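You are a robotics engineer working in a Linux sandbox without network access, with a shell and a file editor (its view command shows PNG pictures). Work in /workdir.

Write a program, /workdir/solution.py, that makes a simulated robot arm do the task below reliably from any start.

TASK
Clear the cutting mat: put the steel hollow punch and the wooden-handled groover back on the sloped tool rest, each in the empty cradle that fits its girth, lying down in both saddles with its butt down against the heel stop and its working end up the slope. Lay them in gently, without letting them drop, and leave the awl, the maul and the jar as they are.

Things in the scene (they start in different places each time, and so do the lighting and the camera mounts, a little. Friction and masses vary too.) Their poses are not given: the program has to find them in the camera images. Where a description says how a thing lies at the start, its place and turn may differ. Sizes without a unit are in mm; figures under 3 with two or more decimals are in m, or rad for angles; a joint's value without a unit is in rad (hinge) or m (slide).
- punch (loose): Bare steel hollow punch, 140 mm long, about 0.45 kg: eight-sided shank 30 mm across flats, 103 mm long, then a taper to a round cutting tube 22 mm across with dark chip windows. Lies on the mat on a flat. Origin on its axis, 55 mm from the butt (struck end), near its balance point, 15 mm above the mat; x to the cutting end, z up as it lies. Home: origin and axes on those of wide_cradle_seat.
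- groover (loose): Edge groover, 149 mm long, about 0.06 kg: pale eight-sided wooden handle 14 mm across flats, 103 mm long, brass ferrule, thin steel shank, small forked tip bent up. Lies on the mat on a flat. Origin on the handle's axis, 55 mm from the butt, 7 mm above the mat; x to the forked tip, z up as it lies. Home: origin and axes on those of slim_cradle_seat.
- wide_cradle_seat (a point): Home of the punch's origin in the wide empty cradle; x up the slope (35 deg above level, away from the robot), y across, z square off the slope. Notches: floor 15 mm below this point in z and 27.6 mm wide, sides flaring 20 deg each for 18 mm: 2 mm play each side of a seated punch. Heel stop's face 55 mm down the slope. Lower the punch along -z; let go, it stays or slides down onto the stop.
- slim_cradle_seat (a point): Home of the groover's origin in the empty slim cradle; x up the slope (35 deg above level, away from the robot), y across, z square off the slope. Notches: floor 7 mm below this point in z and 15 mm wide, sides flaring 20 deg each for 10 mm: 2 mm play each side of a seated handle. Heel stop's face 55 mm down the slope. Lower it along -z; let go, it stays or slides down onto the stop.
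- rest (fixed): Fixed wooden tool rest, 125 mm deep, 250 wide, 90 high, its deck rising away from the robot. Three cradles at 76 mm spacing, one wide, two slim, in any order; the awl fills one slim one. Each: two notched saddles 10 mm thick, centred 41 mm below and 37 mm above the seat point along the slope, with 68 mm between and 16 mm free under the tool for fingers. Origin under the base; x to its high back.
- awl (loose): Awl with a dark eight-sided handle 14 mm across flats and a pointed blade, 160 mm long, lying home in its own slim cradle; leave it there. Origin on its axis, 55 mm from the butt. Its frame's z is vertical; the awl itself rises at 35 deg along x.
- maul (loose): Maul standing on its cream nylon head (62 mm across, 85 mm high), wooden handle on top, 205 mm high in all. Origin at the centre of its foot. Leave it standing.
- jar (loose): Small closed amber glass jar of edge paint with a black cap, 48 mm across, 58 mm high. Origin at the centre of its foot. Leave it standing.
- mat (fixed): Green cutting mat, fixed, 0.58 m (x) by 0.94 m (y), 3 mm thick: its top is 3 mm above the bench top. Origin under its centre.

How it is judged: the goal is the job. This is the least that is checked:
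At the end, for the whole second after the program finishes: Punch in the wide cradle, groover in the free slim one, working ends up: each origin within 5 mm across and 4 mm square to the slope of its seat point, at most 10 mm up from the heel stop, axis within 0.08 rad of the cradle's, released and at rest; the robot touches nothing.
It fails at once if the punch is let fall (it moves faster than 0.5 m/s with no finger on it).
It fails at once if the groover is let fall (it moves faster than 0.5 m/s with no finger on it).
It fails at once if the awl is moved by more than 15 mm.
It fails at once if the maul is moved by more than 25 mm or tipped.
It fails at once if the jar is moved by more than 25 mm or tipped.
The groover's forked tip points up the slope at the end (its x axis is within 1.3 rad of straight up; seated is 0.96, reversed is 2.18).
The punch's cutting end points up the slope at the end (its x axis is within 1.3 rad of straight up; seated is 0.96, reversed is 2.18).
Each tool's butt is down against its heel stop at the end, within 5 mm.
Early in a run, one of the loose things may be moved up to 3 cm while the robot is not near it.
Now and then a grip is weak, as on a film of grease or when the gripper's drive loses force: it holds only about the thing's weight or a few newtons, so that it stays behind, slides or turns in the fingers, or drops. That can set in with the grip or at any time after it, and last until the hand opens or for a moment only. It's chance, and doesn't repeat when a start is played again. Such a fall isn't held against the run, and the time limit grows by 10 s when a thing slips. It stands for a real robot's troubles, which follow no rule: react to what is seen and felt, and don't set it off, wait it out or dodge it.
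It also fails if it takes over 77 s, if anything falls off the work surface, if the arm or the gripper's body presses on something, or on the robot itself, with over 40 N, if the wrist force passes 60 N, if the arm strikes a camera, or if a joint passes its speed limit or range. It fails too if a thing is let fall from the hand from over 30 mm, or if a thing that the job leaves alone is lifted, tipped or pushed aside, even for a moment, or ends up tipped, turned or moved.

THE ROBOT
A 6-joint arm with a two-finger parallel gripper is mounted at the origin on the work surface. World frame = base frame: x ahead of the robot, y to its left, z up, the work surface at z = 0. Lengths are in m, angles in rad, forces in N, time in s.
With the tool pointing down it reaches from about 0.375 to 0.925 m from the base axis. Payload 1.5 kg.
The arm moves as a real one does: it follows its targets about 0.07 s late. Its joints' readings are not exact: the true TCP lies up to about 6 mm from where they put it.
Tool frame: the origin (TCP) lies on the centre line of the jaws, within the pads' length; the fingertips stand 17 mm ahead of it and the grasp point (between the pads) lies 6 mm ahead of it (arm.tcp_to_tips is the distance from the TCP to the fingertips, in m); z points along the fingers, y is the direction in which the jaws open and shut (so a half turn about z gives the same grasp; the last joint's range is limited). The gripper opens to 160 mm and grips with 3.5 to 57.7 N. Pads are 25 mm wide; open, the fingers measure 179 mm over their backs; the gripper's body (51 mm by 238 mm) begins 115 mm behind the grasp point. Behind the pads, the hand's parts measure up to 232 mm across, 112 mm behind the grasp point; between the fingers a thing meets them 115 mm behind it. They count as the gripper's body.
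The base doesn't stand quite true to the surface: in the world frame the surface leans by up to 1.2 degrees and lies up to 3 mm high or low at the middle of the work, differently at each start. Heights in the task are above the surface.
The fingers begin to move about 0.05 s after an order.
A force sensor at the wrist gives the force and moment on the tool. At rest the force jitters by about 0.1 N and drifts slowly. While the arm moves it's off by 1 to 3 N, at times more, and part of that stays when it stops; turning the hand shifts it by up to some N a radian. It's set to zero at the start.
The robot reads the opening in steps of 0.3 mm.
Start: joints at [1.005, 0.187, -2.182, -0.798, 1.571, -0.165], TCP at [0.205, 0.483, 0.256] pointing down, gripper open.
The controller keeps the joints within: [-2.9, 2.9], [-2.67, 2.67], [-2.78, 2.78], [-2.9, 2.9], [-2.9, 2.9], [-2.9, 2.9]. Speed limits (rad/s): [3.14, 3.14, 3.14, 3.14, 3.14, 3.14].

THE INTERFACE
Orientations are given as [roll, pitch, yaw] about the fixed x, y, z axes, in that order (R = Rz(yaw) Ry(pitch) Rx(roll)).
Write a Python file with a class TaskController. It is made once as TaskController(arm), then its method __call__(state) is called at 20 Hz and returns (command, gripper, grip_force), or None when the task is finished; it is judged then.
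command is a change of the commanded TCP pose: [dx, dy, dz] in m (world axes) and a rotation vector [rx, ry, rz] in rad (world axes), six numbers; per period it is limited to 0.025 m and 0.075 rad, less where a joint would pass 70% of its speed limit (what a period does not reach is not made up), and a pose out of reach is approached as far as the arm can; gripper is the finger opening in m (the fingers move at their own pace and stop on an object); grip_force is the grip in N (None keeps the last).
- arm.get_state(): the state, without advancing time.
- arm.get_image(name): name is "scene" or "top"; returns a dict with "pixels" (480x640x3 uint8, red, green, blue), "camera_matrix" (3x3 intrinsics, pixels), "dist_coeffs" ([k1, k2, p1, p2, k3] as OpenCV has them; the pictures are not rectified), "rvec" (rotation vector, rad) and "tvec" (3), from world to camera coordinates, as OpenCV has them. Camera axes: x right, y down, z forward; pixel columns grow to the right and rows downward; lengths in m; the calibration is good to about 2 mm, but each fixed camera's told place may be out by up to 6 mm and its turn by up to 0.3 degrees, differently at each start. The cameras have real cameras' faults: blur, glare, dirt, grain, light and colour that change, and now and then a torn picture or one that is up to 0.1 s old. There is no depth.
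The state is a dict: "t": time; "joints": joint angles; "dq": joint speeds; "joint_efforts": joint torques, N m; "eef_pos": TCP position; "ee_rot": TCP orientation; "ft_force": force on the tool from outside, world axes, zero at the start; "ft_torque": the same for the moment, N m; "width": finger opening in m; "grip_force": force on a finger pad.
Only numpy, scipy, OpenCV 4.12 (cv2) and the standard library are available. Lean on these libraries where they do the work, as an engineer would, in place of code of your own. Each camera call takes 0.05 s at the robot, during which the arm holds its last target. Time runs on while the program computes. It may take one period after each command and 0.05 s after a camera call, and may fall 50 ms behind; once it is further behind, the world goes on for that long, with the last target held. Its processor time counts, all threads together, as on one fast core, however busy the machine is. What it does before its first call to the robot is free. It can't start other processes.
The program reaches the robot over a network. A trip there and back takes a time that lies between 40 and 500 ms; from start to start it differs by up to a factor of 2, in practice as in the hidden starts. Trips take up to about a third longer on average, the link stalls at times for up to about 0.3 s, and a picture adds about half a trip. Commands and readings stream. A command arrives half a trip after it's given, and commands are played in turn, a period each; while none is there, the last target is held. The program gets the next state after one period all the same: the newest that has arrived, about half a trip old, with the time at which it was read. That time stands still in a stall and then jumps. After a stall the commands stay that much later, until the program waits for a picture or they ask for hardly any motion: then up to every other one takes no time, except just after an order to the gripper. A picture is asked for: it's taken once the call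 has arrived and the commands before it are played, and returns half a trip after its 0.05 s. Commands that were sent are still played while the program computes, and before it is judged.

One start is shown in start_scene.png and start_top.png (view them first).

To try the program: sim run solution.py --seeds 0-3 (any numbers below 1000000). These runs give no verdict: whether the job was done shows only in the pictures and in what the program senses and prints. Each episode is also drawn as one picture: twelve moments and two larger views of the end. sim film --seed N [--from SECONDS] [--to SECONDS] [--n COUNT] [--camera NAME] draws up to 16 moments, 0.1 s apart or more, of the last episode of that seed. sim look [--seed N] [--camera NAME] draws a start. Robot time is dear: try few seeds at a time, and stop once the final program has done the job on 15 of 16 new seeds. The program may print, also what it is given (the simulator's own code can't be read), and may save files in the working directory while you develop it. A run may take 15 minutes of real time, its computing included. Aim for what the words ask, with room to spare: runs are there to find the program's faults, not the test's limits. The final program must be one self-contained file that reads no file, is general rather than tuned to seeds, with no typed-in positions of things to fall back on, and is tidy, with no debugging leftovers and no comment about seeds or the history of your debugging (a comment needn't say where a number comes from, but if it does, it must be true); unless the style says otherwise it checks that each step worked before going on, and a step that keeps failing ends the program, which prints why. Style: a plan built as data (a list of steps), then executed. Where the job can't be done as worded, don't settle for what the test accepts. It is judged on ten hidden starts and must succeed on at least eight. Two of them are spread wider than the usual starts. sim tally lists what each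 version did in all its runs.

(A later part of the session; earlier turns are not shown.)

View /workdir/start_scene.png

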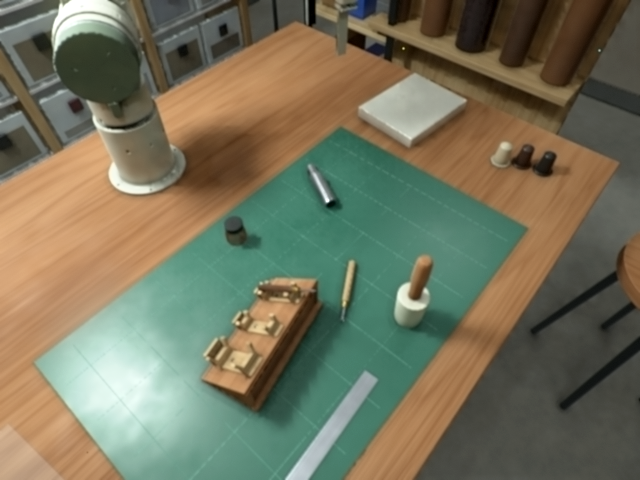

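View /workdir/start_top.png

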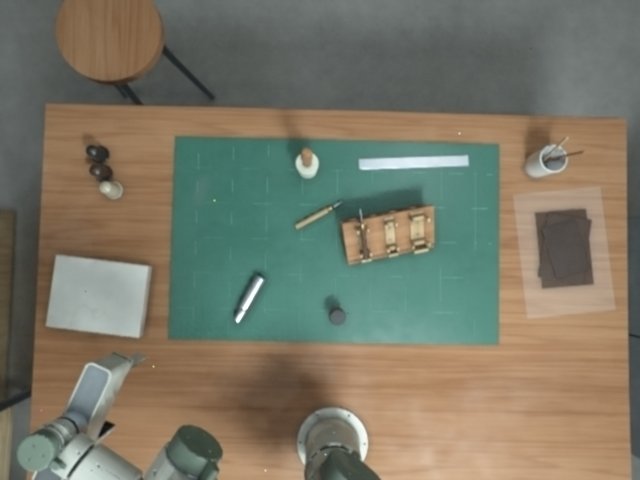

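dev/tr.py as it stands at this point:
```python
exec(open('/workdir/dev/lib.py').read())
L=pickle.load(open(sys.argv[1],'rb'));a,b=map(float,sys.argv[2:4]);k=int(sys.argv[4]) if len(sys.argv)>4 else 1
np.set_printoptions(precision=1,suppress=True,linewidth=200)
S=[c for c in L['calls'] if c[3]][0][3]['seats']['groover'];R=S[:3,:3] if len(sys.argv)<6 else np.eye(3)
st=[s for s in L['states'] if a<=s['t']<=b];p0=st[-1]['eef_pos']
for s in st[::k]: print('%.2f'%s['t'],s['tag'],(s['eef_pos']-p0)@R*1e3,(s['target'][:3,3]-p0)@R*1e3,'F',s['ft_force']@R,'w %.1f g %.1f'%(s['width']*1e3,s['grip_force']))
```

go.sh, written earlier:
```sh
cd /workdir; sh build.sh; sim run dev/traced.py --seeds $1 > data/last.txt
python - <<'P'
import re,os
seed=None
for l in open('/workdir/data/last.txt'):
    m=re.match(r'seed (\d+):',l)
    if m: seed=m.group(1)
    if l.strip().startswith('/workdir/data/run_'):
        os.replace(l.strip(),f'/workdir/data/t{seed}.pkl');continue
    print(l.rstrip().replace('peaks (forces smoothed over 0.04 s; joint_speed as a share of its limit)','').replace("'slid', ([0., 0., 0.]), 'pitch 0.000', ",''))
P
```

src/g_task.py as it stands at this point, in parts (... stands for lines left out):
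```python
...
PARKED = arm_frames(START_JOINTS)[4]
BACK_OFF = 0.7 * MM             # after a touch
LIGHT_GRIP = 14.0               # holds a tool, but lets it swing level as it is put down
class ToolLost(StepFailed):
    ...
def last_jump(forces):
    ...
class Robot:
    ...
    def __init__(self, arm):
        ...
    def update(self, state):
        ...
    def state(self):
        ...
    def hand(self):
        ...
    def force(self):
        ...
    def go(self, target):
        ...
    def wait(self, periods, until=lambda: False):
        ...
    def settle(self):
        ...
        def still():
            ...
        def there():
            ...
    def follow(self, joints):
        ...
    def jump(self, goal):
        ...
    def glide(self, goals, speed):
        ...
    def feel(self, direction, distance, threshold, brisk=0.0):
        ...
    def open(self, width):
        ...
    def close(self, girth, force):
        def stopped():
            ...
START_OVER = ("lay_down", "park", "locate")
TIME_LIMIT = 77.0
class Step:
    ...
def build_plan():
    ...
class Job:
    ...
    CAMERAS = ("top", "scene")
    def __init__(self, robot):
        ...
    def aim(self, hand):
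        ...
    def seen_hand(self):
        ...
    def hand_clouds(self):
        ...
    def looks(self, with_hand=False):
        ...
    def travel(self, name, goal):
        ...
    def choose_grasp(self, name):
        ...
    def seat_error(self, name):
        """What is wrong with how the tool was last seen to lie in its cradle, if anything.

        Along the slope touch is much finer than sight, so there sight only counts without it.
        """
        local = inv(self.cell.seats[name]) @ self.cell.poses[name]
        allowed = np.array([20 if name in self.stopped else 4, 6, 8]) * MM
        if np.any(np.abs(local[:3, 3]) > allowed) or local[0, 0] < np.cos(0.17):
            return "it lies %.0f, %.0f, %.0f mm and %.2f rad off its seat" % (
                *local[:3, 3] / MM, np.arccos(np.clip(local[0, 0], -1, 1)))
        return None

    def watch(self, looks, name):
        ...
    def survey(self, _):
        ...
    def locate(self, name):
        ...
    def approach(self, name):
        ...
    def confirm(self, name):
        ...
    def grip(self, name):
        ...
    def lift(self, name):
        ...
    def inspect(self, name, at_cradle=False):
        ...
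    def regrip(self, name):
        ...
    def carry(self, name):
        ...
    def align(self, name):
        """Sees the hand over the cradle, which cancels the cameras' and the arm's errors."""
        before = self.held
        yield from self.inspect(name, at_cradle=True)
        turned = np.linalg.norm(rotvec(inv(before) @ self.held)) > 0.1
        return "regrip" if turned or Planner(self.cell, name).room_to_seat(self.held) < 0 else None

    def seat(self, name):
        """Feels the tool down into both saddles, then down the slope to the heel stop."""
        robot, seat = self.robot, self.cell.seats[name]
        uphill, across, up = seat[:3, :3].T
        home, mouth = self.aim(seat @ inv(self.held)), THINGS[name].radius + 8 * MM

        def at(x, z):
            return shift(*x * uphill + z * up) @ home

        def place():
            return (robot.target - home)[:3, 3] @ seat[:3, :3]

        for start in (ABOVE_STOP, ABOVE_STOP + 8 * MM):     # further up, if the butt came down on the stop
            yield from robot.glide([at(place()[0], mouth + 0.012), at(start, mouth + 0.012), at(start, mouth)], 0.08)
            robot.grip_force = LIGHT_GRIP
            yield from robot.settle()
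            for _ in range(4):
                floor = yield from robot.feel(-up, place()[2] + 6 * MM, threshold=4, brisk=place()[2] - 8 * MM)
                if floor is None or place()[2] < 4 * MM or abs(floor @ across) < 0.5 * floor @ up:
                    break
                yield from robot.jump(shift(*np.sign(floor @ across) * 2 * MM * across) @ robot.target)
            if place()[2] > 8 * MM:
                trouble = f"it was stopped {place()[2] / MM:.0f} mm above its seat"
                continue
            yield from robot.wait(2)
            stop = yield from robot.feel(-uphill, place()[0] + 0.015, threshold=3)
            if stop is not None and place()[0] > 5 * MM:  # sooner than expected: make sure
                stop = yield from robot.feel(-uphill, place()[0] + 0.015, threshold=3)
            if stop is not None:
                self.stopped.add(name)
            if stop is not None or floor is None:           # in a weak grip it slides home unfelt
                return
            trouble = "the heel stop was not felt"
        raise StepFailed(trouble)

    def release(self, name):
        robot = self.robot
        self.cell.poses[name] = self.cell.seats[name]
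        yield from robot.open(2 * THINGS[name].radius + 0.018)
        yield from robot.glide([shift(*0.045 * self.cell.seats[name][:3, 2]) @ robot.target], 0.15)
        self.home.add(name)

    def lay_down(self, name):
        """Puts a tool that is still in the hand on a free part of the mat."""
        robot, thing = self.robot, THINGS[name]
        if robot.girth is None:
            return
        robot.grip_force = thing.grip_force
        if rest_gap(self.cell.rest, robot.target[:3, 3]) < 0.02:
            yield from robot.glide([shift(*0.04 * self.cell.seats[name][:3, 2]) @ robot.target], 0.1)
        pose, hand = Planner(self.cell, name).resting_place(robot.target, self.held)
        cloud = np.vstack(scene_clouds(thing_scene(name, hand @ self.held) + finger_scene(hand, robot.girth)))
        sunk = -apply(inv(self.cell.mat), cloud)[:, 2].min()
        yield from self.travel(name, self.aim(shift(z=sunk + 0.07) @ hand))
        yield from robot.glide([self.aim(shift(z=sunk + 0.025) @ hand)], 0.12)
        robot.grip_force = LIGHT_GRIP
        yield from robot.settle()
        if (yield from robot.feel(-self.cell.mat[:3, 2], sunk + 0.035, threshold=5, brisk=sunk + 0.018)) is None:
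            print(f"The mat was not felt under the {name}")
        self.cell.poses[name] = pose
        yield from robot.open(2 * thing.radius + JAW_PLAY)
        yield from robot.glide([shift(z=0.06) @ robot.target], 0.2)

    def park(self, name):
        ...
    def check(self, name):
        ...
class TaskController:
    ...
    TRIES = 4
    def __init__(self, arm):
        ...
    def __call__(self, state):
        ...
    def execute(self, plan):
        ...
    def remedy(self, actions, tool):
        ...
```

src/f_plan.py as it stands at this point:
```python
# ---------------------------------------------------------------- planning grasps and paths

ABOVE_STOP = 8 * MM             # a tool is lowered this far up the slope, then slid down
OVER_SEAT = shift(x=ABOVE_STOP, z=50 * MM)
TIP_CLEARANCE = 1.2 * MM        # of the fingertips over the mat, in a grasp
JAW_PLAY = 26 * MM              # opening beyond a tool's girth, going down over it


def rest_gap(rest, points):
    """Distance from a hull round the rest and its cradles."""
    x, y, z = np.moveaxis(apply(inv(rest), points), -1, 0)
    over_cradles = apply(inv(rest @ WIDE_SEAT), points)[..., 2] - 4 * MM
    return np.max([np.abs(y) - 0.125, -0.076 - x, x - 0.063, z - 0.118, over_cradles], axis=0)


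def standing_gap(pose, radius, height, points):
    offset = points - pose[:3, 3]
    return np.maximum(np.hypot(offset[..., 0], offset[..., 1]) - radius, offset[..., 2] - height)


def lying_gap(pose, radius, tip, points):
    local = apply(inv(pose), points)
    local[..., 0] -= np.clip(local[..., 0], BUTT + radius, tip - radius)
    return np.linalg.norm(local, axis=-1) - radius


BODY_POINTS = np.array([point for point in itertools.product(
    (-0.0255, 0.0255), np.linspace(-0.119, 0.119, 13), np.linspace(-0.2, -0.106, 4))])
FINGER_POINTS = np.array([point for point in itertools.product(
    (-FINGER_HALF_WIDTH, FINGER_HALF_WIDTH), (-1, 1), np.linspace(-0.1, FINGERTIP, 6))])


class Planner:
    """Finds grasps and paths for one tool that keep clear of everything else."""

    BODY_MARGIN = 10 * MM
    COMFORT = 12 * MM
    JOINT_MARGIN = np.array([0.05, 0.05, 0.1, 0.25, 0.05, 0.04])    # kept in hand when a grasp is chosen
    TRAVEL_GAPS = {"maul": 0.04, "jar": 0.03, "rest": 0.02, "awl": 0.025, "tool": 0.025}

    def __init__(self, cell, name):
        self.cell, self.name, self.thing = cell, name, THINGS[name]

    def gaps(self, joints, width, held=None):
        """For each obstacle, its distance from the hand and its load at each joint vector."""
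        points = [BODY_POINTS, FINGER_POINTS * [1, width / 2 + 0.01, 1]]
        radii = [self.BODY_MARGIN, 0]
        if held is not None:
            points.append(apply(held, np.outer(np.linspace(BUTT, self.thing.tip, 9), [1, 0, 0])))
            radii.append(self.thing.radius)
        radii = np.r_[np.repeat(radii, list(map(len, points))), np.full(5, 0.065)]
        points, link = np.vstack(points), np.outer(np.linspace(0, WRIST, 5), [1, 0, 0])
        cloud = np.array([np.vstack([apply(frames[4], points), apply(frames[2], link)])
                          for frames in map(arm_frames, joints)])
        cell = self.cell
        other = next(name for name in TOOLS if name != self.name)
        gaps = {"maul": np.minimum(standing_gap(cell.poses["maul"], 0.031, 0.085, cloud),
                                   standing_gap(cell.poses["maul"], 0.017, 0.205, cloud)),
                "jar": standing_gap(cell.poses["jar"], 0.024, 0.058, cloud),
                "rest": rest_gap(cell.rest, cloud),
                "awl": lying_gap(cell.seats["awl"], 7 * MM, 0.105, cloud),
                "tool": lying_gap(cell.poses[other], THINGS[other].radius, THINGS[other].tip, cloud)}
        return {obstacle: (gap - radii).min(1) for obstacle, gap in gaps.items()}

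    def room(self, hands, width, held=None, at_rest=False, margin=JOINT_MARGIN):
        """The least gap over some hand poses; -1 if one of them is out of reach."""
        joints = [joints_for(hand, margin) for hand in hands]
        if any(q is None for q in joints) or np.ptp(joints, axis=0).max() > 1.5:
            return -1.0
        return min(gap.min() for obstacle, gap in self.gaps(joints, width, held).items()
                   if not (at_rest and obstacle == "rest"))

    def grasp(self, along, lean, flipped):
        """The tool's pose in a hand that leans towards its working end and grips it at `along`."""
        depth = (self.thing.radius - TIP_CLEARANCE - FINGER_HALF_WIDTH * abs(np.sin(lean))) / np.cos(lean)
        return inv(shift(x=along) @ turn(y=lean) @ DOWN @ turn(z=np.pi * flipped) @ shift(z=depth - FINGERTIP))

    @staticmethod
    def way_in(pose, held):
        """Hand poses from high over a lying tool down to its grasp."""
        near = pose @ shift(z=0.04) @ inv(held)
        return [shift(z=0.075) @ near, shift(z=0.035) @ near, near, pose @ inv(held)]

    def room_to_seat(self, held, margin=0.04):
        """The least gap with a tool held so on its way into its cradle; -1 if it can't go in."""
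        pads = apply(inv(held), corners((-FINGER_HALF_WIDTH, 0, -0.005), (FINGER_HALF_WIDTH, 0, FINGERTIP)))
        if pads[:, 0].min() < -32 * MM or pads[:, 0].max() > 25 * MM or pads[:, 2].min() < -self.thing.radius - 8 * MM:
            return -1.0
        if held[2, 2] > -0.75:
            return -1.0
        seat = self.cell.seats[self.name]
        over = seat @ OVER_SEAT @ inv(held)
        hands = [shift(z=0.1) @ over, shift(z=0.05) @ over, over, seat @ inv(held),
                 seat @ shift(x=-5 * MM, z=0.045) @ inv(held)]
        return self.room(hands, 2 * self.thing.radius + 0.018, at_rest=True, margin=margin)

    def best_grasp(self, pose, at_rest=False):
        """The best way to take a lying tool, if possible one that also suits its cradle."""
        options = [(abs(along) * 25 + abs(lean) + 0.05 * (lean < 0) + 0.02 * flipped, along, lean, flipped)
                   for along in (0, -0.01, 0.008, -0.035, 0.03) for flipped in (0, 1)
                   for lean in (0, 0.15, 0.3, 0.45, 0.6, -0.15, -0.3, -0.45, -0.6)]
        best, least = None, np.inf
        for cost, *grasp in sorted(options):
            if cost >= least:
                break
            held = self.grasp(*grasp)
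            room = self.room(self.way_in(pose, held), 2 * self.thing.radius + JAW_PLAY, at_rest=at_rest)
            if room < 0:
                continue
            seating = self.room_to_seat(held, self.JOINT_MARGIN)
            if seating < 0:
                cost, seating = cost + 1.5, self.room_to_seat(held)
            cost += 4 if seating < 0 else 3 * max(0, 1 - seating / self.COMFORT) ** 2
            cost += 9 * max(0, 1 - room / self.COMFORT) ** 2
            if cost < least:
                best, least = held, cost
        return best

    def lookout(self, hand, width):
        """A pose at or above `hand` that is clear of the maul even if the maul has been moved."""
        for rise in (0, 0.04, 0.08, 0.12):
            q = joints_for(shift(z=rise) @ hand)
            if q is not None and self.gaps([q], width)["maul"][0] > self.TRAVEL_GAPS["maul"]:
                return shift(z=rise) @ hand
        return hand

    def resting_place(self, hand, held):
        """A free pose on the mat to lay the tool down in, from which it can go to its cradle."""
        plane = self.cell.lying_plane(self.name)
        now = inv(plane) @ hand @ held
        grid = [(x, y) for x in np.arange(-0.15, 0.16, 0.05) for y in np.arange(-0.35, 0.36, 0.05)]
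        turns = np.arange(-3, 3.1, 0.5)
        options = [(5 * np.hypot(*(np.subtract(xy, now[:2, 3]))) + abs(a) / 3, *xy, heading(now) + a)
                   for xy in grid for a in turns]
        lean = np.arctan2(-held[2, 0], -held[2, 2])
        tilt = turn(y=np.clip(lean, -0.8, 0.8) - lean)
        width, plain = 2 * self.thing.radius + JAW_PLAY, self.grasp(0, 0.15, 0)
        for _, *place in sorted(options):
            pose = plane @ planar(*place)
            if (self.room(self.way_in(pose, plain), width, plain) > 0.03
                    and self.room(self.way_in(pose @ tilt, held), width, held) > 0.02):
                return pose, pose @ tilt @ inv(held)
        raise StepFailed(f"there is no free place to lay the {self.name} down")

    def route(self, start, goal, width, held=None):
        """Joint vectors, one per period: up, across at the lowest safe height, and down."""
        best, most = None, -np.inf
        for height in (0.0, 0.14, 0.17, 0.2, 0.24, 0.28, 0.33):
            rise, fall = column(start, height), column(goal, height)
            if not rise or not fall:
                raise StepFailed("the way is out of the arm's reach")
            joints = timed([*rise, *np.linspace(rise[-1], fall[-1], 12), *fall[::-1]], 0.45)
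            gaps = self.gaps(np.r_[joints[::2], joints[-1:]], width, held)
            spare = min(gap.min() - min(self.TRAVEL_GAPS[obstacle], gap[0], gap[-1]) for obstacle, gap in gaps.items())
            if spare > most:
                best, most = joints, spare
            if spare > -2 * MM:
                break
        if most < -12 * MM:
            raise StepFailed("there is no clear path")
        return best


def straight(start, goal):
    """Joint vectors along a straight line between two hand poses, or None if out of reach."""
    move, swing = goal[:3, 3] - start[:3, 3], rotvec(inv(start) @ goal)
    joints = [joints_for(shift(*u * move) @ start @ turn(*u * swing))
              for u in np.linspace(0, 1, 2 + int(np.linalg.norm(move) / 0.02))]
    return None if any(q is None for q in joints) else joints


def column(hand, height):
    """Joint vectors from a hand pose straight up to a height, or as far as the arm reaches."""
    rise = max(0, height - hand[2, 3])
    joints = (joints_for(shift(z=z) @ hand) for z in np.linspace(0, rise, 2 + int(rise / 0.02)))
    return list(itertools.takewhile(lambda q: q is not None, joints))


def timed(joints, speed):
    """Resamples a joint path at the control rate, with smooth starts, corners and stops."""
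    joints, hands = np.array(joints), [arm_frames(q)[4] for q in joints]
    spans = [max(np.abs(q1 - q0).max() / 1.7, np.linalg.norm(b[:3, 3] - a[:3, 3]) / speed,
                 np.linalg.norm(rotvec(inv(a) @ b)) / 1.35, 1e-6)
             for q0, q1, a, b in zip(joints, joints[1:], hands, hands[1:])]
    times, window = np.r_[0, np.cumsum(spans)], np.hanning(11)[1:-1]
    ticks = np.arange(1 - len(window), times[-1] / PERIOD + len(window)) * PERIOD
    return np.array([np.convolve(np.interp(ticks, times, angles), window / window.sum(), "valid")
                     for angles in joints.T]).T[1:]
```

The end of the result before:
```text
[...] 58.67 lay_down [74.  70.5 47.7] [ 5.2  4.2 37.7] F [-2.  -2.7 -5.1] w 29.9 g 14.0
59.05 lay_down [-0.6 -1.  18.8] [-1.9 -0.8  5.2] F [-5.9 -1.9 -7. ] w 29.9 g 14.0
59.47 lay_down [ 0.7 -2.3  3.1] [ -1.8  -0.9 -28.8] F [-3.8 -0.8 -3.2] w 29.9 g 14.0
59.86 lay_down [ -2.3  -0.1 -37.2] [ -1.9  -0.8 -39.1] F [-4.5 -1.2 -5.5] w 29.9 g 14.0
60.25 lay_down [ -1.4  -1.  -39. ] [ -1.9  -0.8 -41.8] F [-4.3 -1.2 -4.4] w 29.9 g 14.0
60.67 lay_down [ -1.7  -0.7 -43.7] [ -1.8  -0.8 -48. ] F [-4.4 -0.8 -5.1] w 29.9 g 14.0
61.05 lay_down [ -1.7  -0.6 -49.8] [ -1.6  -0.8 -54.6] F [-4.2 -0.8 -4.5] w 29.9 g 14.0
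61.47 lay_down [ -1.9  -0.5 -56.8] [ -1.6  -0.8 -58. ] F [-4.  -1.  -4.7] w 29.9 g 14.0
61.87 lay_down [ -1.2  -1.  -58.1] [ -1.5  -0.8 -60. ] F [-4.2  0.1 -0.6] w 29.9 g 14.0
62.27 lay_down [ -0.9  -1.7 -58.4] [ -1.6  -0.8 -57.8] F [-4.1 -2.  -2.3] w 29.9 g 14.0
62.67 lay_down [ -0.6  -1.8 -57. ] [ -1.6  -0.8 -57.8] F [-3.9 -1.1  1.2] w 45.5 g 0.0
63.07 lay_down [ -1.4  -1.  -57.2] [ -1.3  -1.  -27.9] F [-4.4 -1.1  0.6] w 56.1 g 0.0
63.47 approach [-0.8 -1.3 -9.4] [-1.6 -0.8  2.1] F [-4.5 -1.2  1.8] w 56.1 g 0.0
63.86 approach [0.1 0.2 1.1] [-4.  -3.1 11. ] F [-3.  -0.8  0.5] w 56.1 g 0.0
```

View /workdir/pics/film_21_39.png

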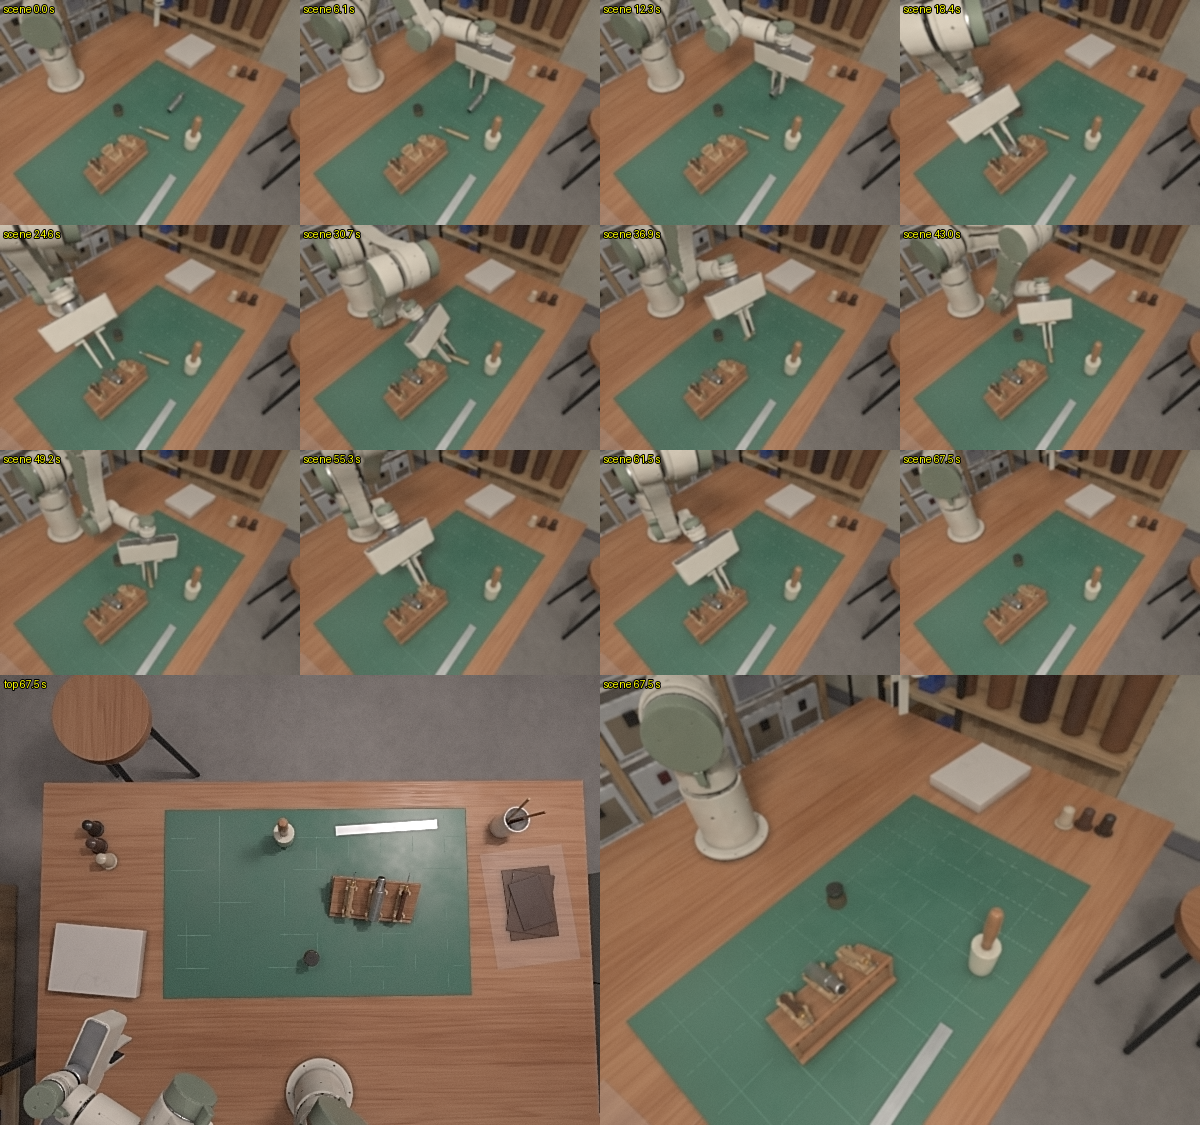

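```bash
cd /workdir && export OPENBLAS_NUM_THREADS=1; python - <<'E'
exec(open('dev/sub.py').read())
sub('src/g_task.py',[("        if robot.girth is None:\n            return\n","        if robot.girth is None:\n            return\n        robot.grip_force = thing.grip_force\n")])
E
cp dev/hook.py dev/hook0.py; cat >> dev/hook.py <<'E'

_al=Job.align;_done=set()
def _inj(s,t):
    r=yield from _al(s,t)
    if r is None and t not in _done:
        _done.add(t)
        if (t=='punch')==(s.cell.order[0]=='groover'): s.held=s.held@shift(x=.014);print('inject slide')
        else: s.held=s.held@turn(y=.2 if t=='punch' else -.2);print('inject pitch')
    return r
Job.align=_inj
E
sh dev/go.sh 110,3; cp dev/hook0.py dev/hook.py
```

```text
seed 110: stopped at 77.00 s: out of time (77.0 s, 8.52 s of it while the program computed)
  : {'wrist_N': 29.62, 'joint_speed': 0.54}
  printed:
    0.0-3.6 survey None (('groover', 'punch', 'awl'), ([ 608.3, -168.8]), {'maul': 0, 'groover': 1868, 'jar': 0, 'punch': 1286})
    6.3-7.4 confirm punch (([674.3,  91.1,  16.8]), -1.58, 'lean 0.60 flip 0', ([-0.3, -0. ,  0.7]))
    7.4-12.1 grip punch (([-0.3, -0. ,  0.6]), 29.9)
    13.1-14.4 inspect punch ('off', ([-0.3, -0. ,  0.6]), 'grip 50', [78, -0.0], 1286)
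    16.6-18.3 inspect punch ('off', ([-4.4, -0.8,  1.5]), 'grip 50', [152, 0.01], 1286)
    inject slide
    25.1 s, punch: 'seat' failed: it was stopped 9 mm above its seat
    25.1-33.6 lay_down punch
    34.5-36.9 confirm punch (([ 448.9, -349. ,   11.3]), -0.02, 'lean 0.00 flip 0', ([-4.2, -2.5,  3.3]))
    36.9-40.4 grip punch (([-4.2, -2.5, -0. ]), 29.6)
    41.4-42.7 inspect punch ('off', ([-4.2, -2.5, -0. ]), 'grip 50', [357, 0.03], 1286)
    44.4-45.7 inspect punch ('off', ([-4.3, -1.4,  0.3]), 'grip 50', [120, 0.0], 1286)
    45.7-53.7 seat punch (([ 1.7, -0.2,  2.5]), [(51.3, ([-3.8,  0.3,  3.3])), (53.7, ([ 3.8, -0.3,  1.1]))])
    56.7-57.8 confirm groover (([505.6, 315.1,   6.6]), 0.68, 'lean 0.00 flip 0', ([-3.3,  2.3,  0.1]))
    57.8-62.0 grip groover (([-3.3,  2.3, -0.7]), 13.7)
    63.0-64.1 inspect groover ('off', ([-3.3,  2.3, -0.7]), 'grip 35', [176, 0.0], 1868)
    65.8-67.1 inspect groover ('off', ([-3.7, -1. , -0.5]), 'grip 35', [64, -0.01], 1868)
    inject pitch
seed 3: ran (90.73 s, 8.03 s of it while the program computed)
  : {'wrist_N': 18.68, 'joint_speed': 0.49}
  printed:
    0.0-2.9 survey None (('punch', 'groover', 'awl'), ([ 539.6, -191. ]), {'maul': 0, 'groover': 1505, 'jar': 0, 'punch': 1753})
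    4.8-5.7 confirm punch (([676.9, 119.1,  18.3]), 2.01, 'lean 0.60 flip 0', ([0.4, 1.6, 3.3]))
    5.7-10.4 grip punch (([0.3, 1.6, 4.7]), 29.9)
    11.4-12.3 inspect punch ('off', ([0.3, 1.6, 4.7]), 'grip 50', [684, -0.0], 1753)
    14.9-16.2 inspect punch ('off', ([ 1.5, -2.4,  5.2]), 'grip 50', [221, -0.01], 1753)
    inject pitch
    16.2-26.8 seat punch (([12.1, -0.1,  3. ]), [(19.3, ([-2.1,  0.5,  3.6])), (22.9, ([-4.5,  0.9,  5.4])), (24.8, ([2.9, 0.3, 2.7])), (26.8, ([ 3.2, -0.9,  4.3]))])
    29.4-30.3 confirm groover (([527.9, 328.4,   8.1]), -2.79, 'lean -0.00 flip 1', ([ 2.9, -1.1,  6.4]))
    30.3-33.7 grip groover (([ 3. , -1. ,  3.3]), 13.7)
    34.2 s, groover: 'lift' failed: it slipped out of the fingers
    34.2-34.2 lay_down groover
    39.0-39.9 confirm groover (([526.4, 330.6,   8.1]), -2.81, 'lean -0.00 flip 1', ([ 3. , -0.8,  5.6]))
    39.9-43.4 grip groover (([ 3.1, -0.8,  3.3]), 13.7)
    44.4-45.3 inspect groover ('off', ([ 3.1, -0.8,  3.3]), 'grip 35', [112, -0.01], 1443)
    49.0-50.4 inspect groover ('off', ([ 1.9, -1.8,  3.5]), 'grip 35', [489, 0.01], 1443)
    inject slide
    50.4-58.8 seat groover (([-10.5,  -0.1,   4.8]), [(54.8, ([-5.6,  0.5,  6.9])), (58.8, ([ 2.9, -1. ,  4.2]))])
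    64.4 s, punch: 'check' failed: it lies 17, -1, 0 mm and 0.18 rad off its seat
    64.4-64.4 lay_down punch
    68.0-69.0 confirm punch (([ 532.1, -116.4,   98.4]), 0.05, 'lean 0.45 flip 0', ([ 1.4, -1.7,  4.8]))
    69.0-77.4 grip punch (([ 1.4, -1.7,  4.8]), 29.6)
    78.4-79.3 inspect punch ('off', ([ 1.4, -1.7,  4.8]), 'slid', ([0., 0., 0.]), 'pitch -0.000', 'grip 50', [24, -0.0], 1753)
    80.2-81.0 inspect punch ('off', ([ 1.2, -2.4,  5.2]), 'slid', ([0., 0., 0.]), 'pitch -0.000', 'grip 50', [17, 0.0], 1753)
    81.0-88.2 seat punch (([-0.5, -0.1,  4.1]), [(85.5, ([-4.2,  0.6,  3.6])), (88.2, ([2.4, 0.1, 2.3]))])
    No time is left to look at the punch; it was felt against its heel stop
    89.2-89.2 check punch (([-0., -0., -0.]), ([-0.,  0., -0.]))
    No time is left to look at the groover; it was felt against its heel stop
    89.2-89.2 check groover (([-0., -0.,  0.]), ([-0.,  0., -0.]))
    89.2 s: both tools are in their cradles
seed 3 drawn, picture: /workdir/pics/film_23_3.png
seed 110 drawn, picture: /workdir/pics/film_23_110.png
2 run
```

```bash
cd /workdir && export OPENBLAS_NUM_THREADS=1; python dev/tr.py data/t3.pkl 18.4 27 3;echo;  python dev/tr.py data/t3.pkl 53.5 59 3
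```

```text
18.43 seat [-3.  -0.7 19.9] [-3.6 -0.2 19.1] F [-2.6 -1.4 -4.1] w 29.9 g 14.0
18.57 seat [-2.8 -0.5 19.9] [-3.6 -0.2 16.4] F [-2.7 -1.5 -4.3] w 29.9 g 14.0
18.73 seat [-3.2 -0.  18.3] [-3.6 -0.2 13.7] F [-2.9 -1.1 -4.4] w 29.9 g 14.0
18.87 seat [-3.4  0.  15.3] [-3.6 -0.2 11. ] F [-2.7 -1.3 -4. ] w 29.9 g 14.0
19.02 seat [-3.4  0.  12.3] [-3.6 -0.2  8.3] F [-2.6 -1.6 -4.1] w 29.9 g 14.0
19.18 seat [-2.8 -0.2  9.9] [-3.6 -0.2 12.1] F [-1.6 -1.2 -0. ] w 29.9 g 14.0
19.32 seat [-3.5  0.2 10.9] [-3.6 -0.2 12.1] F [-3.4 -1.5 -3.1] w 29.9 g 14.0
19.48 seat [-2.8  0.4 11.8] [-3.5 -0.2 15. ] F [-2.6 -1.4 -4.6] w 29.9 g 14.0
19.62 seat [-3.5  0.2 12.4] [-3.  -0.3 23.7] F [-2.8 -1.5 -4.8] w 29.9 g 14.0
19.78 seat [-3.7  0.  18.6] [ 0.5 -0.2 29.3] F [-2.5 -2.3 -4.7] w 29.9 g 14.0
19.93 seat [-1.4 -0.2 28.3] [ 4.  -0.2 24.8] F [-3.6 -1.5 -2.8] w 29.9 g 14.0
20.08 seat [ 3.3 -0.9 29. ] [ 4.4 -0.2 20.4] F [-3.  -1.6 -3.8] w 29.9 g 14.0
20.23 seat [ 5.1 -0.7 22.4] [ 4.4 -0.2 20. ] F [-2.3 -1.3 -4.6] w 29.9 g 14.0
20.38 seat [ 3.2  0.2 19.4] [ 4.4 -0.2 20. ] F [-3.1 -1.2 -4.3] w 29.9 g 14.0
20.52 seat [ 3.6  0.1 19.5] [ 4.4 -0.2 20. ] F [-3.  -1.3 -4.3] w 29.9 g 14.0
20.68 seat [ 4.1 -0.  19.7] [ 4.4 -0.2 17.3] F [-2.8 -1.4 -4.1] w 29.9 g 14.0
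20.83 seat [ 5.4 -0.2 19.1] [ 4.4 -0.2 14.6] F [-2.2 -1.5 -3.9] w 29.9 g 14.0
20.98 seat [ 4.9 -0.2 16. ] [ 4.4 -0.2 11.9] F [-2.8 -1.3 -4.2] w 29.9 g 14.0
21.12 seat [ 4.7 -0.1 13.2] [ 4.4 -0.2  9.2] F [-2.7 -1.3 -4.1] w 29.9 g 14.0
21.27 seat [ 4.6 -0.1 10.7] [ 4.4 -0.2  6.5] F [-2.8 -1.2 -4.2] w 29.9 g 14.0
21.43 seat [ 4.6 -0.1  7.8] [ 4.4 -0.2  4.7] F [-2.6 -1.4 -4. ] w 29.9 g 14.0
21.57 seat [ 4.6 -0.1  5.1] [ 4.4 -0.2  4.1] F [-2.7 -1.3 -4. ] w 29.9 g 14.0
21.73 seat [ 4.6 -0.1  4.4] [ 4.4 -0.2  3.1] F [-2.3 -1.4 -3.9] w 29.9 g 14.0
21.88 seat [ 4.7 -0.1  3.7] [ 4.4 -0.2  2.2] F [-2.5 -1.3 -4.2] w 29.9 g 14.0
22.02 seat [ 4.6 -0.1  2.7] [ 4.4 -0.2  1.2] F [-2.8 -1.2 -4.2] w 29.9 g 14.0
22.18 seat [ 4.6 -0.1  1.7] [ 4.4 -0.2  0.2] F [-2.7 -1.5 -4.1] w 29.9 g 14.0
22.32 seat [ 4.6 -0.1  0.7] [ 4.4 -0.2 -0.7] F [-2.7 -1.2 -4. ] w 29.9 g 14.0
22.48 seat [ 4.6 -0.1 -0.3] [ 4.4 -0.2 -1.7] F [-2.7 -1.3 -3.9] w 29.9 g 14.0
22.62 seat [ 4.6 -0.1 -0.7] [ 4.4 -0.2  0.1] F [-3.9  0.6  7.4] w 29.9 g 14.1
22.77 seat [ 4.6 -0.2 -0.9] [ 4.4 -0.2  0.1] F [-4.3  0.8  8.5] w 29.9 g 14.2
22.93 seat [ 4.8 -0.1 -0.4] [ 4.4 -0.2  0.1] F [-3.3 -1.5 -3.9] w 29.9 g 14.3
23.07 seat [ 4.8  0.  -0.4] [ 3.4 -0.2  0.1] F [-3.2 -1.6 -4.3] w 29.9 g 14.2
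23.23 seat [ 4.5  0.4 -0.2] [ 2.5 -0.2  0.1] F [-2.4 -1.1 -4.5] w 29.9 g 14.0
23.38 seat [3.9 0.1 0.3] [ 1.5 -0.2  0.1] F [-2.2 -1.6 -4.3] w 29.9 g 14.0
23.52 seat [ 2.5 -0.   0.1] [ 0.5 -0.2  0.1] F [-2.7 -1.2 -4.4] w 29.9 g 14.0
23.68 seat [ 1.4 -0.1  0.1] [-0.5 -0.2  0.1] F [-2.6 -1.3 -4.2] w 29.9 g 14.0
23.83 seat [ 0.7 -0.2  0.1] [-1.4 -0.2  0.1] F [-1.7 -1.3 -4. ] w 29.9 g 14.0
23.98 seat [ 0.4 -0.3  0.2] [-2.  -0.2  0.1] F [-0.3 -1.6 -3.6] w 29.9 g 14.0
24.13 seat [ 0.3 -0.3  0.2] [ 1.1 -0.2  0.1] F [ 2.2 -1.5 -2.8] w 29.9 g 14.0
24.28 seat [ 0.5 -0.4  0. ] [ 1.1 -0.2  0.1] F [ 0.4 -1.4 -4.2] w 29.9 g 14.0
24.43 seat [ 0.5 -0.5  0.1] [ 1.1 -0.2  0.1] F [-0.  -1.5 -4. ] w 29.9 g 14.0
24.58 seat [ 0.5 -0.4  0. ] [ 1.1 -0.2  0.1] F [-0.4 -1.7 -3.9] w 29.9 g 14.0
24.73 seat [ 0.5 -0.3 -0. ] [ 1.1 -0.2  0.1] F [-0.9 -1.8 -3.9] w 29.9 g 14.0
24.88 seat [ 0.6 -0.3  0. ] [ 0.1 -0.2  0.1] F [-1.4 -1.8 -4.1] w 29.9 g 14.0
25.02 seat [ 0.6 -0.3  0. ] [-0.9 -0.2  0.1] F [-1.5 -1.7 -4.3] w 29.9 g 14.0
25.18 seat [ 0.5 -0.2  0.1] [-0.9 -0.2  0.1] F [-0.9 -2.2 -4. ] w 29.9 g 14.0
25.32 seat [ 0.4 -0.1  0.1] [-1.  -0.2  0.1] F [ 0.1 -2.5 -3.3] w 29.9 g 14.0
25.48 seat [ 0.4 -0.2  0.2] [-1.  -0.2  0.1] F [ 1.  -2.7 -3.2] w 29.9 g 14.0
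25.62 seat [ 0.3 -0.2  0.2] [-1.1 -0.2  0.1] F [ 1.9 -2.7 -2.8] w 29.9 g 14.0
25.78 seat [ 0.3 -0.2  0.2] [-1.1 -0.2  0.1] F [ 3.  -2.6 -2.5] w 29.9 g 14.0
25.93 seat [ 0.3 -0.2  0.2] [-1.1 -0.2  0.1] F [ 3.7 -2.8 -2.4] w 29.9 g 14.0
26.08 seat [ 0.3 -0.2  0.2] [ 1.  -0.2  0.1] F [ 4.5 -2.8 -2.3] w 29.9 g 14.0
26.22 seat [ 0.3 -0.2  0.1] [ 1.  -0.2  0.1] F [ 5.8 -2.8 -1.5] w 29.9 g 14.0
26.38 seat [ 0.4 -0.4  0. ] [ 1.  -0.2  0.1] F [ 3.8 -2.3 -2.8] w 29.9 g 14.0
26.52 seat [ 0.4 -0.3 -0. ] [ 1.  -0.2  0.1] F [ 3.4 -2.3 -2.6] w 29.9 g 14.0
26.67 seat [ 0.4 -0.3 -0. ] [ 1.  -0.2  0.1] F [ 2.9 -2.7 -3. ] w 29.9 g 14.0
26.82 release [ 0.4 -0.2 -0. ] [ 1.  -0.2  0.1] F [ 2.3 -2.8 -3.3] w 29.9 g 14.0
26.98 release [0. 0. 0.] [ 1.  -0.2  0.1] F [ 0.2 -1.5 -0.1] w 32.1 g 0.0

53.52 seat [19.1  0.1  2.4] [18.6  0.1  0.5] F [-1.9 -0.4  3.3] w 14.0 g 14.0
53.68 seat [19.2  0.1  1.3] [18.6  0.1 -0.4] F [-1.5 -0.5  3.7] w 14.0 g 14.0
53.83 seat [19.1  0.1  0.2] [18.6  0.1 -1.4] F [-1.3 -0.6  3.5] w 14.0 g 14.0
53.97 seat [19.   0.1 -0.7] [18.6  0.1 -2.4] F [-1.3 -0.5  4.5] w 14.0 g 14.0
54.13 seat [19.1  0.1 -0.9] [18.6  0.1 -0.1] F [-4.4  1.6 16.6] w 14.0 g 14.0
54.27 seat [19.   0.1 -0.8] [18.6  0.1 -0.1] F [-0.8 -1.4  6.6] w 14.0 g 14.0
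54.42 seat [18.9  0.4 -0.7] [18.6  0.1 -0.1] F [-1.4 -1.   4.7] w 14.0 g 14.0
54.57 seat [18.8  0.6 -0.7] [18.6  0.1 -0.1] F [-1.3 -1.   3.6] w 14.0 g 14.0
54.73 seat [18.6  0.7 -0.6] [18.6  0.1 -0.1] F [-1.3 -0.5  2.5] w 14.0 g 14.0
54.88 seat [18.5  0.6 -0.5] [18.3  0.1 -0.1] F [-1.7 -0.3  2.1] w 14.0 g 14.0
55.02 seat [18.5  0.5 -0.5] [17.3  0.1 -0.1] F [-1.9 -0.2  1.8] w 14.0 g 14.0
55.17 seat [18.1  0.2 -0.3] [16.3  0.1 -0.1] F [-1.9 -0.3  0.9] w 14.0 g 14.0
55.33 seat [17.1  0.1 -0.2] [15.4  0.1 -0.1] F [-2.  -0.6  1. ] w 14.0 g 14.0
55.47 seat [16.2  0.1 -0.2] [14.4  0.1 -0.1] F [-2.1 -0.5  1. ] w 14.0 g 14.0
55.62 seat [15.3  0.2 -0.1] [13.4  0.1 -0.1] F [-1.9 -0.4  1.3] w 14.0 g 14.0
55.78 seat [14.3  0.2 -0.1] [12.4  0.1 -0.1] F [-1.8 -0.5  1.8] w 14.0 g 14.0
55.93 seat [13.3  0.2 -0.1] [11.5  0.1 -0.1] F [-1.5 -0.5  2.1] w 14.0 g 14.0
56.08 seat [12.4  0.2 -0.1] [10.6  0.1 -0.1] F [-1.6 -0.4  2.2] w 14.0 g 14.0
56.23 seat [11.5  0.1 -0. ] [ 9.6  0.1 -0.1] F [-1.4 -0.6  2.5] w 14.0 g 14.0
56.37 seat [10.7  0.2 -0. ] [ 8.8  0.1 -0.1] F [-1.4 -0.7  2.9] w 14.0 g 14.0
56.52 seat [ 9.7  0.1 -0. ] [ 7.9  0.1 -0.1] F [-1.2 -0.5  3.4] w 14.0 g 14.0
56.67 seat [8.9 0.1 0. ] [ 7.   0.1 -0.1] F [-0.9 -0.5  3.8] w 14.0 g 14.0
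56.83 seat [7.9 0.1 0. ] [ 6.1  0.1 -0.1] F [-0.7 -0.6  4.3] w 14.0 g 14.0
56.98 seat [7.1 0.1 0. ] [ 5.3  0.1 -0.1] F [-0.6 -0.6  5. ] w 14.0 g 14.0
57.13 seat [ 6.2  0.1 -0. ] [ 4.3  0.1 -0.1] F [-0.2 -0.7  5. ] w 14.0 g 14.0
57.28 seat [ 5.3  0.2 -0. ] [ 3.4  0.1 -0.1] F [-0.3 -0.4  5.2] w 14.0 g 14.0
57.42 seat [ 4.3  0.2 -0.1] [ 2.5  0.1 -0.1] F [-0.4 -0.5  5.4] w 14.0 g 14.0
57.58 seat [ 3.5  0.2 -0.1] [ 1.6  0.1 -0.1] F [-0.2 -0.4  5.7] w 14.0 g 14.0
57.73 seat [ 2.6  0.2 -0. ] [ 0.8  0.1 -0.1] F [-0.1 -0.7  5.9] w 14.0 g 14.0
57.88 seat [1.9 0.2 0. ] [-0.   0.1 -0.1] F [-0.1 -0.6  6. ] w 14.0 g 14.0
58.02 seat [1.  0.1 0.1] [-0.8  0.1 -0.1] F [-0.3 -0.6  6.3] w 14.0 g 14.0
58.17 seat [0.4 0.1 0.1] [-1.5  0.1 -0.1] F [-0.1 -0.4  6.5] w 14.0 g 14.0
58.33 seat [-0.   0.2  0.2] [-1.9  0.1 -0.1] F [ 1.7 -1.2  5.1] w 14.0 g 15.1
58.48 seat [-0.1  0.2  0.2] [ 0.6  0.1 -0.1] F [ 3.2 -1.4  3.8] w 14.0 g 16.1
58.55 seat [-0.1  0.2  0.2] [ 0.6  0.1 -0.1] F [ 3.5 -1.6  3.6] w 14.0 g 16.2
58.77 release [0.  0.1 0.1] [ 0.6  0.1 -0.1] F [-1.6  0.1  6. ] w 14.0 g 14.2
58.92 release [0.  0.1 0.1] [ 0.6  0.1 -0.1] F [-2.   0.4  6.9] w 14.0 g 14.1
```

```bash
cd /workdir && export OPENBLAS_NUM_THREADS=1; python - <<'E'
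exec(open('dev/sub.py').read())
sub('src/f_plan.py',[
(("        pads = apply(inv(held), corners","        seat = self.cell.seats[self.name]"),'''        down, up = free_travel(held)
        reach = -pad_corners(held)[:, 2].min() - self.thing.radius
        if down < 3 * MM or up < ABOVE_STOP - MM or reach > 8 * MM or held[2, 2] > -0.75:
            return -1.0
'''),
("BODY_POINTS = np",'''def pad_corners(held):
    """The pads' outline in the frame of the tool that they hold."""
    return apply(inv(held), corners((-FINGER_HALF_WIDTH, 0, -0.005), (FINGER_HALF_WIDTH, 0, FINGERTIP)))


def free_travel(held):
    """How far a held tool can go down and up the slope from its seat, with the fingers between the saddles."""
    along = pad_corners(held)[:, 0]
    return along.min() + 34 * MM, 31 * MM - along.max()


BODY_POINTS = np''')])
sub('src/g_task.py',[
(("    def seat(self","    def release("),'''    def seat(self, name):
        """Feels the tool down into both saddles, then down the slope to the heel stop."""
        robot, seat = self.robot, self.cell.seats[name]
        uphill, across, up = seat[:3, :3].T
        home, mouth = self.aim(seat @ inv(self.held)), THINGS[name].radius + 8 * MM
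        lowest, highest = np.minimum(free_travel(self.held), [0.015, 0.017])

        def at(x, z):
            return shift(*x * uphill + z * up) @ home

        def place():
            return (robot.target - home)[:3, 3] @ seat[:3, :3]

        def lower():
            """Returns whether anything was felt under the tool."""
            press = 4
            for _ in range(5):
                force = yield from robot.feel(-up, place()[2] + 6 * MM, press, brisk=place()[2] - 8 * MM)
                if force is None or place()[2] < 4.2 * MM:
                    break
                if abs(force @ across) > 0.5 * force @ up:      # on the side of a notch
                    yield from robot.jump(shift(*np.sign(force @ across) * 2 * MM * across) @ robot.target)
                elif press == 4:                                # perhaps on one saddle only: swing it level
                    press = 9
                else:
                    break
            return force is not None

        for start in (ABOVE_STOP, highest):     # further up, if the butt came down on top of the stop
            yield from robot.glide([at(place()[0], mouth + 0.012), at(start, mouth + 0.012), at(start, mouth)], 0.08)
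            robot.grip_force = LIGHT_GRIP
            yield from robot.settle()
            landed = yield from lower()
            if place()[2] > 7.5 * MM:
                trouble = f"it was stopped {place()[2] / MM:.0f} mm above its seat"
                continue
            yield from robot.wait(2)
            stop = yield from robot.feel(-uphill, place()[0] + lowest, threshold=3)
            if stop is not None and place()[0] > 5 * MM:        # sooner than expected: make sure
                stop = yield from robot.feel(-uphill, place()[0] + lowest, threshold=3)
            if stop is not None:
                self.stopped.add(name)
            if stop is not None or not landed:                  # in a weak grip it slides home unfelt
                return
            trouble = "the heel stop was not felt"
        raise StepFailed(trouble)

'''),
("[20 if name in","[15 if name in")])
E
python dev/wide.py 1
```

View /workdir/pics/film_23_3.png

```text
191 groover from cradle no [0.43 0.07] 2.71 seat [ 0.62 -0.07] -0.2 maul [0.62 0.06] jar [ 0.35 -0.02]
Counter({'relay': 14, 'from cradle no': 1})
```

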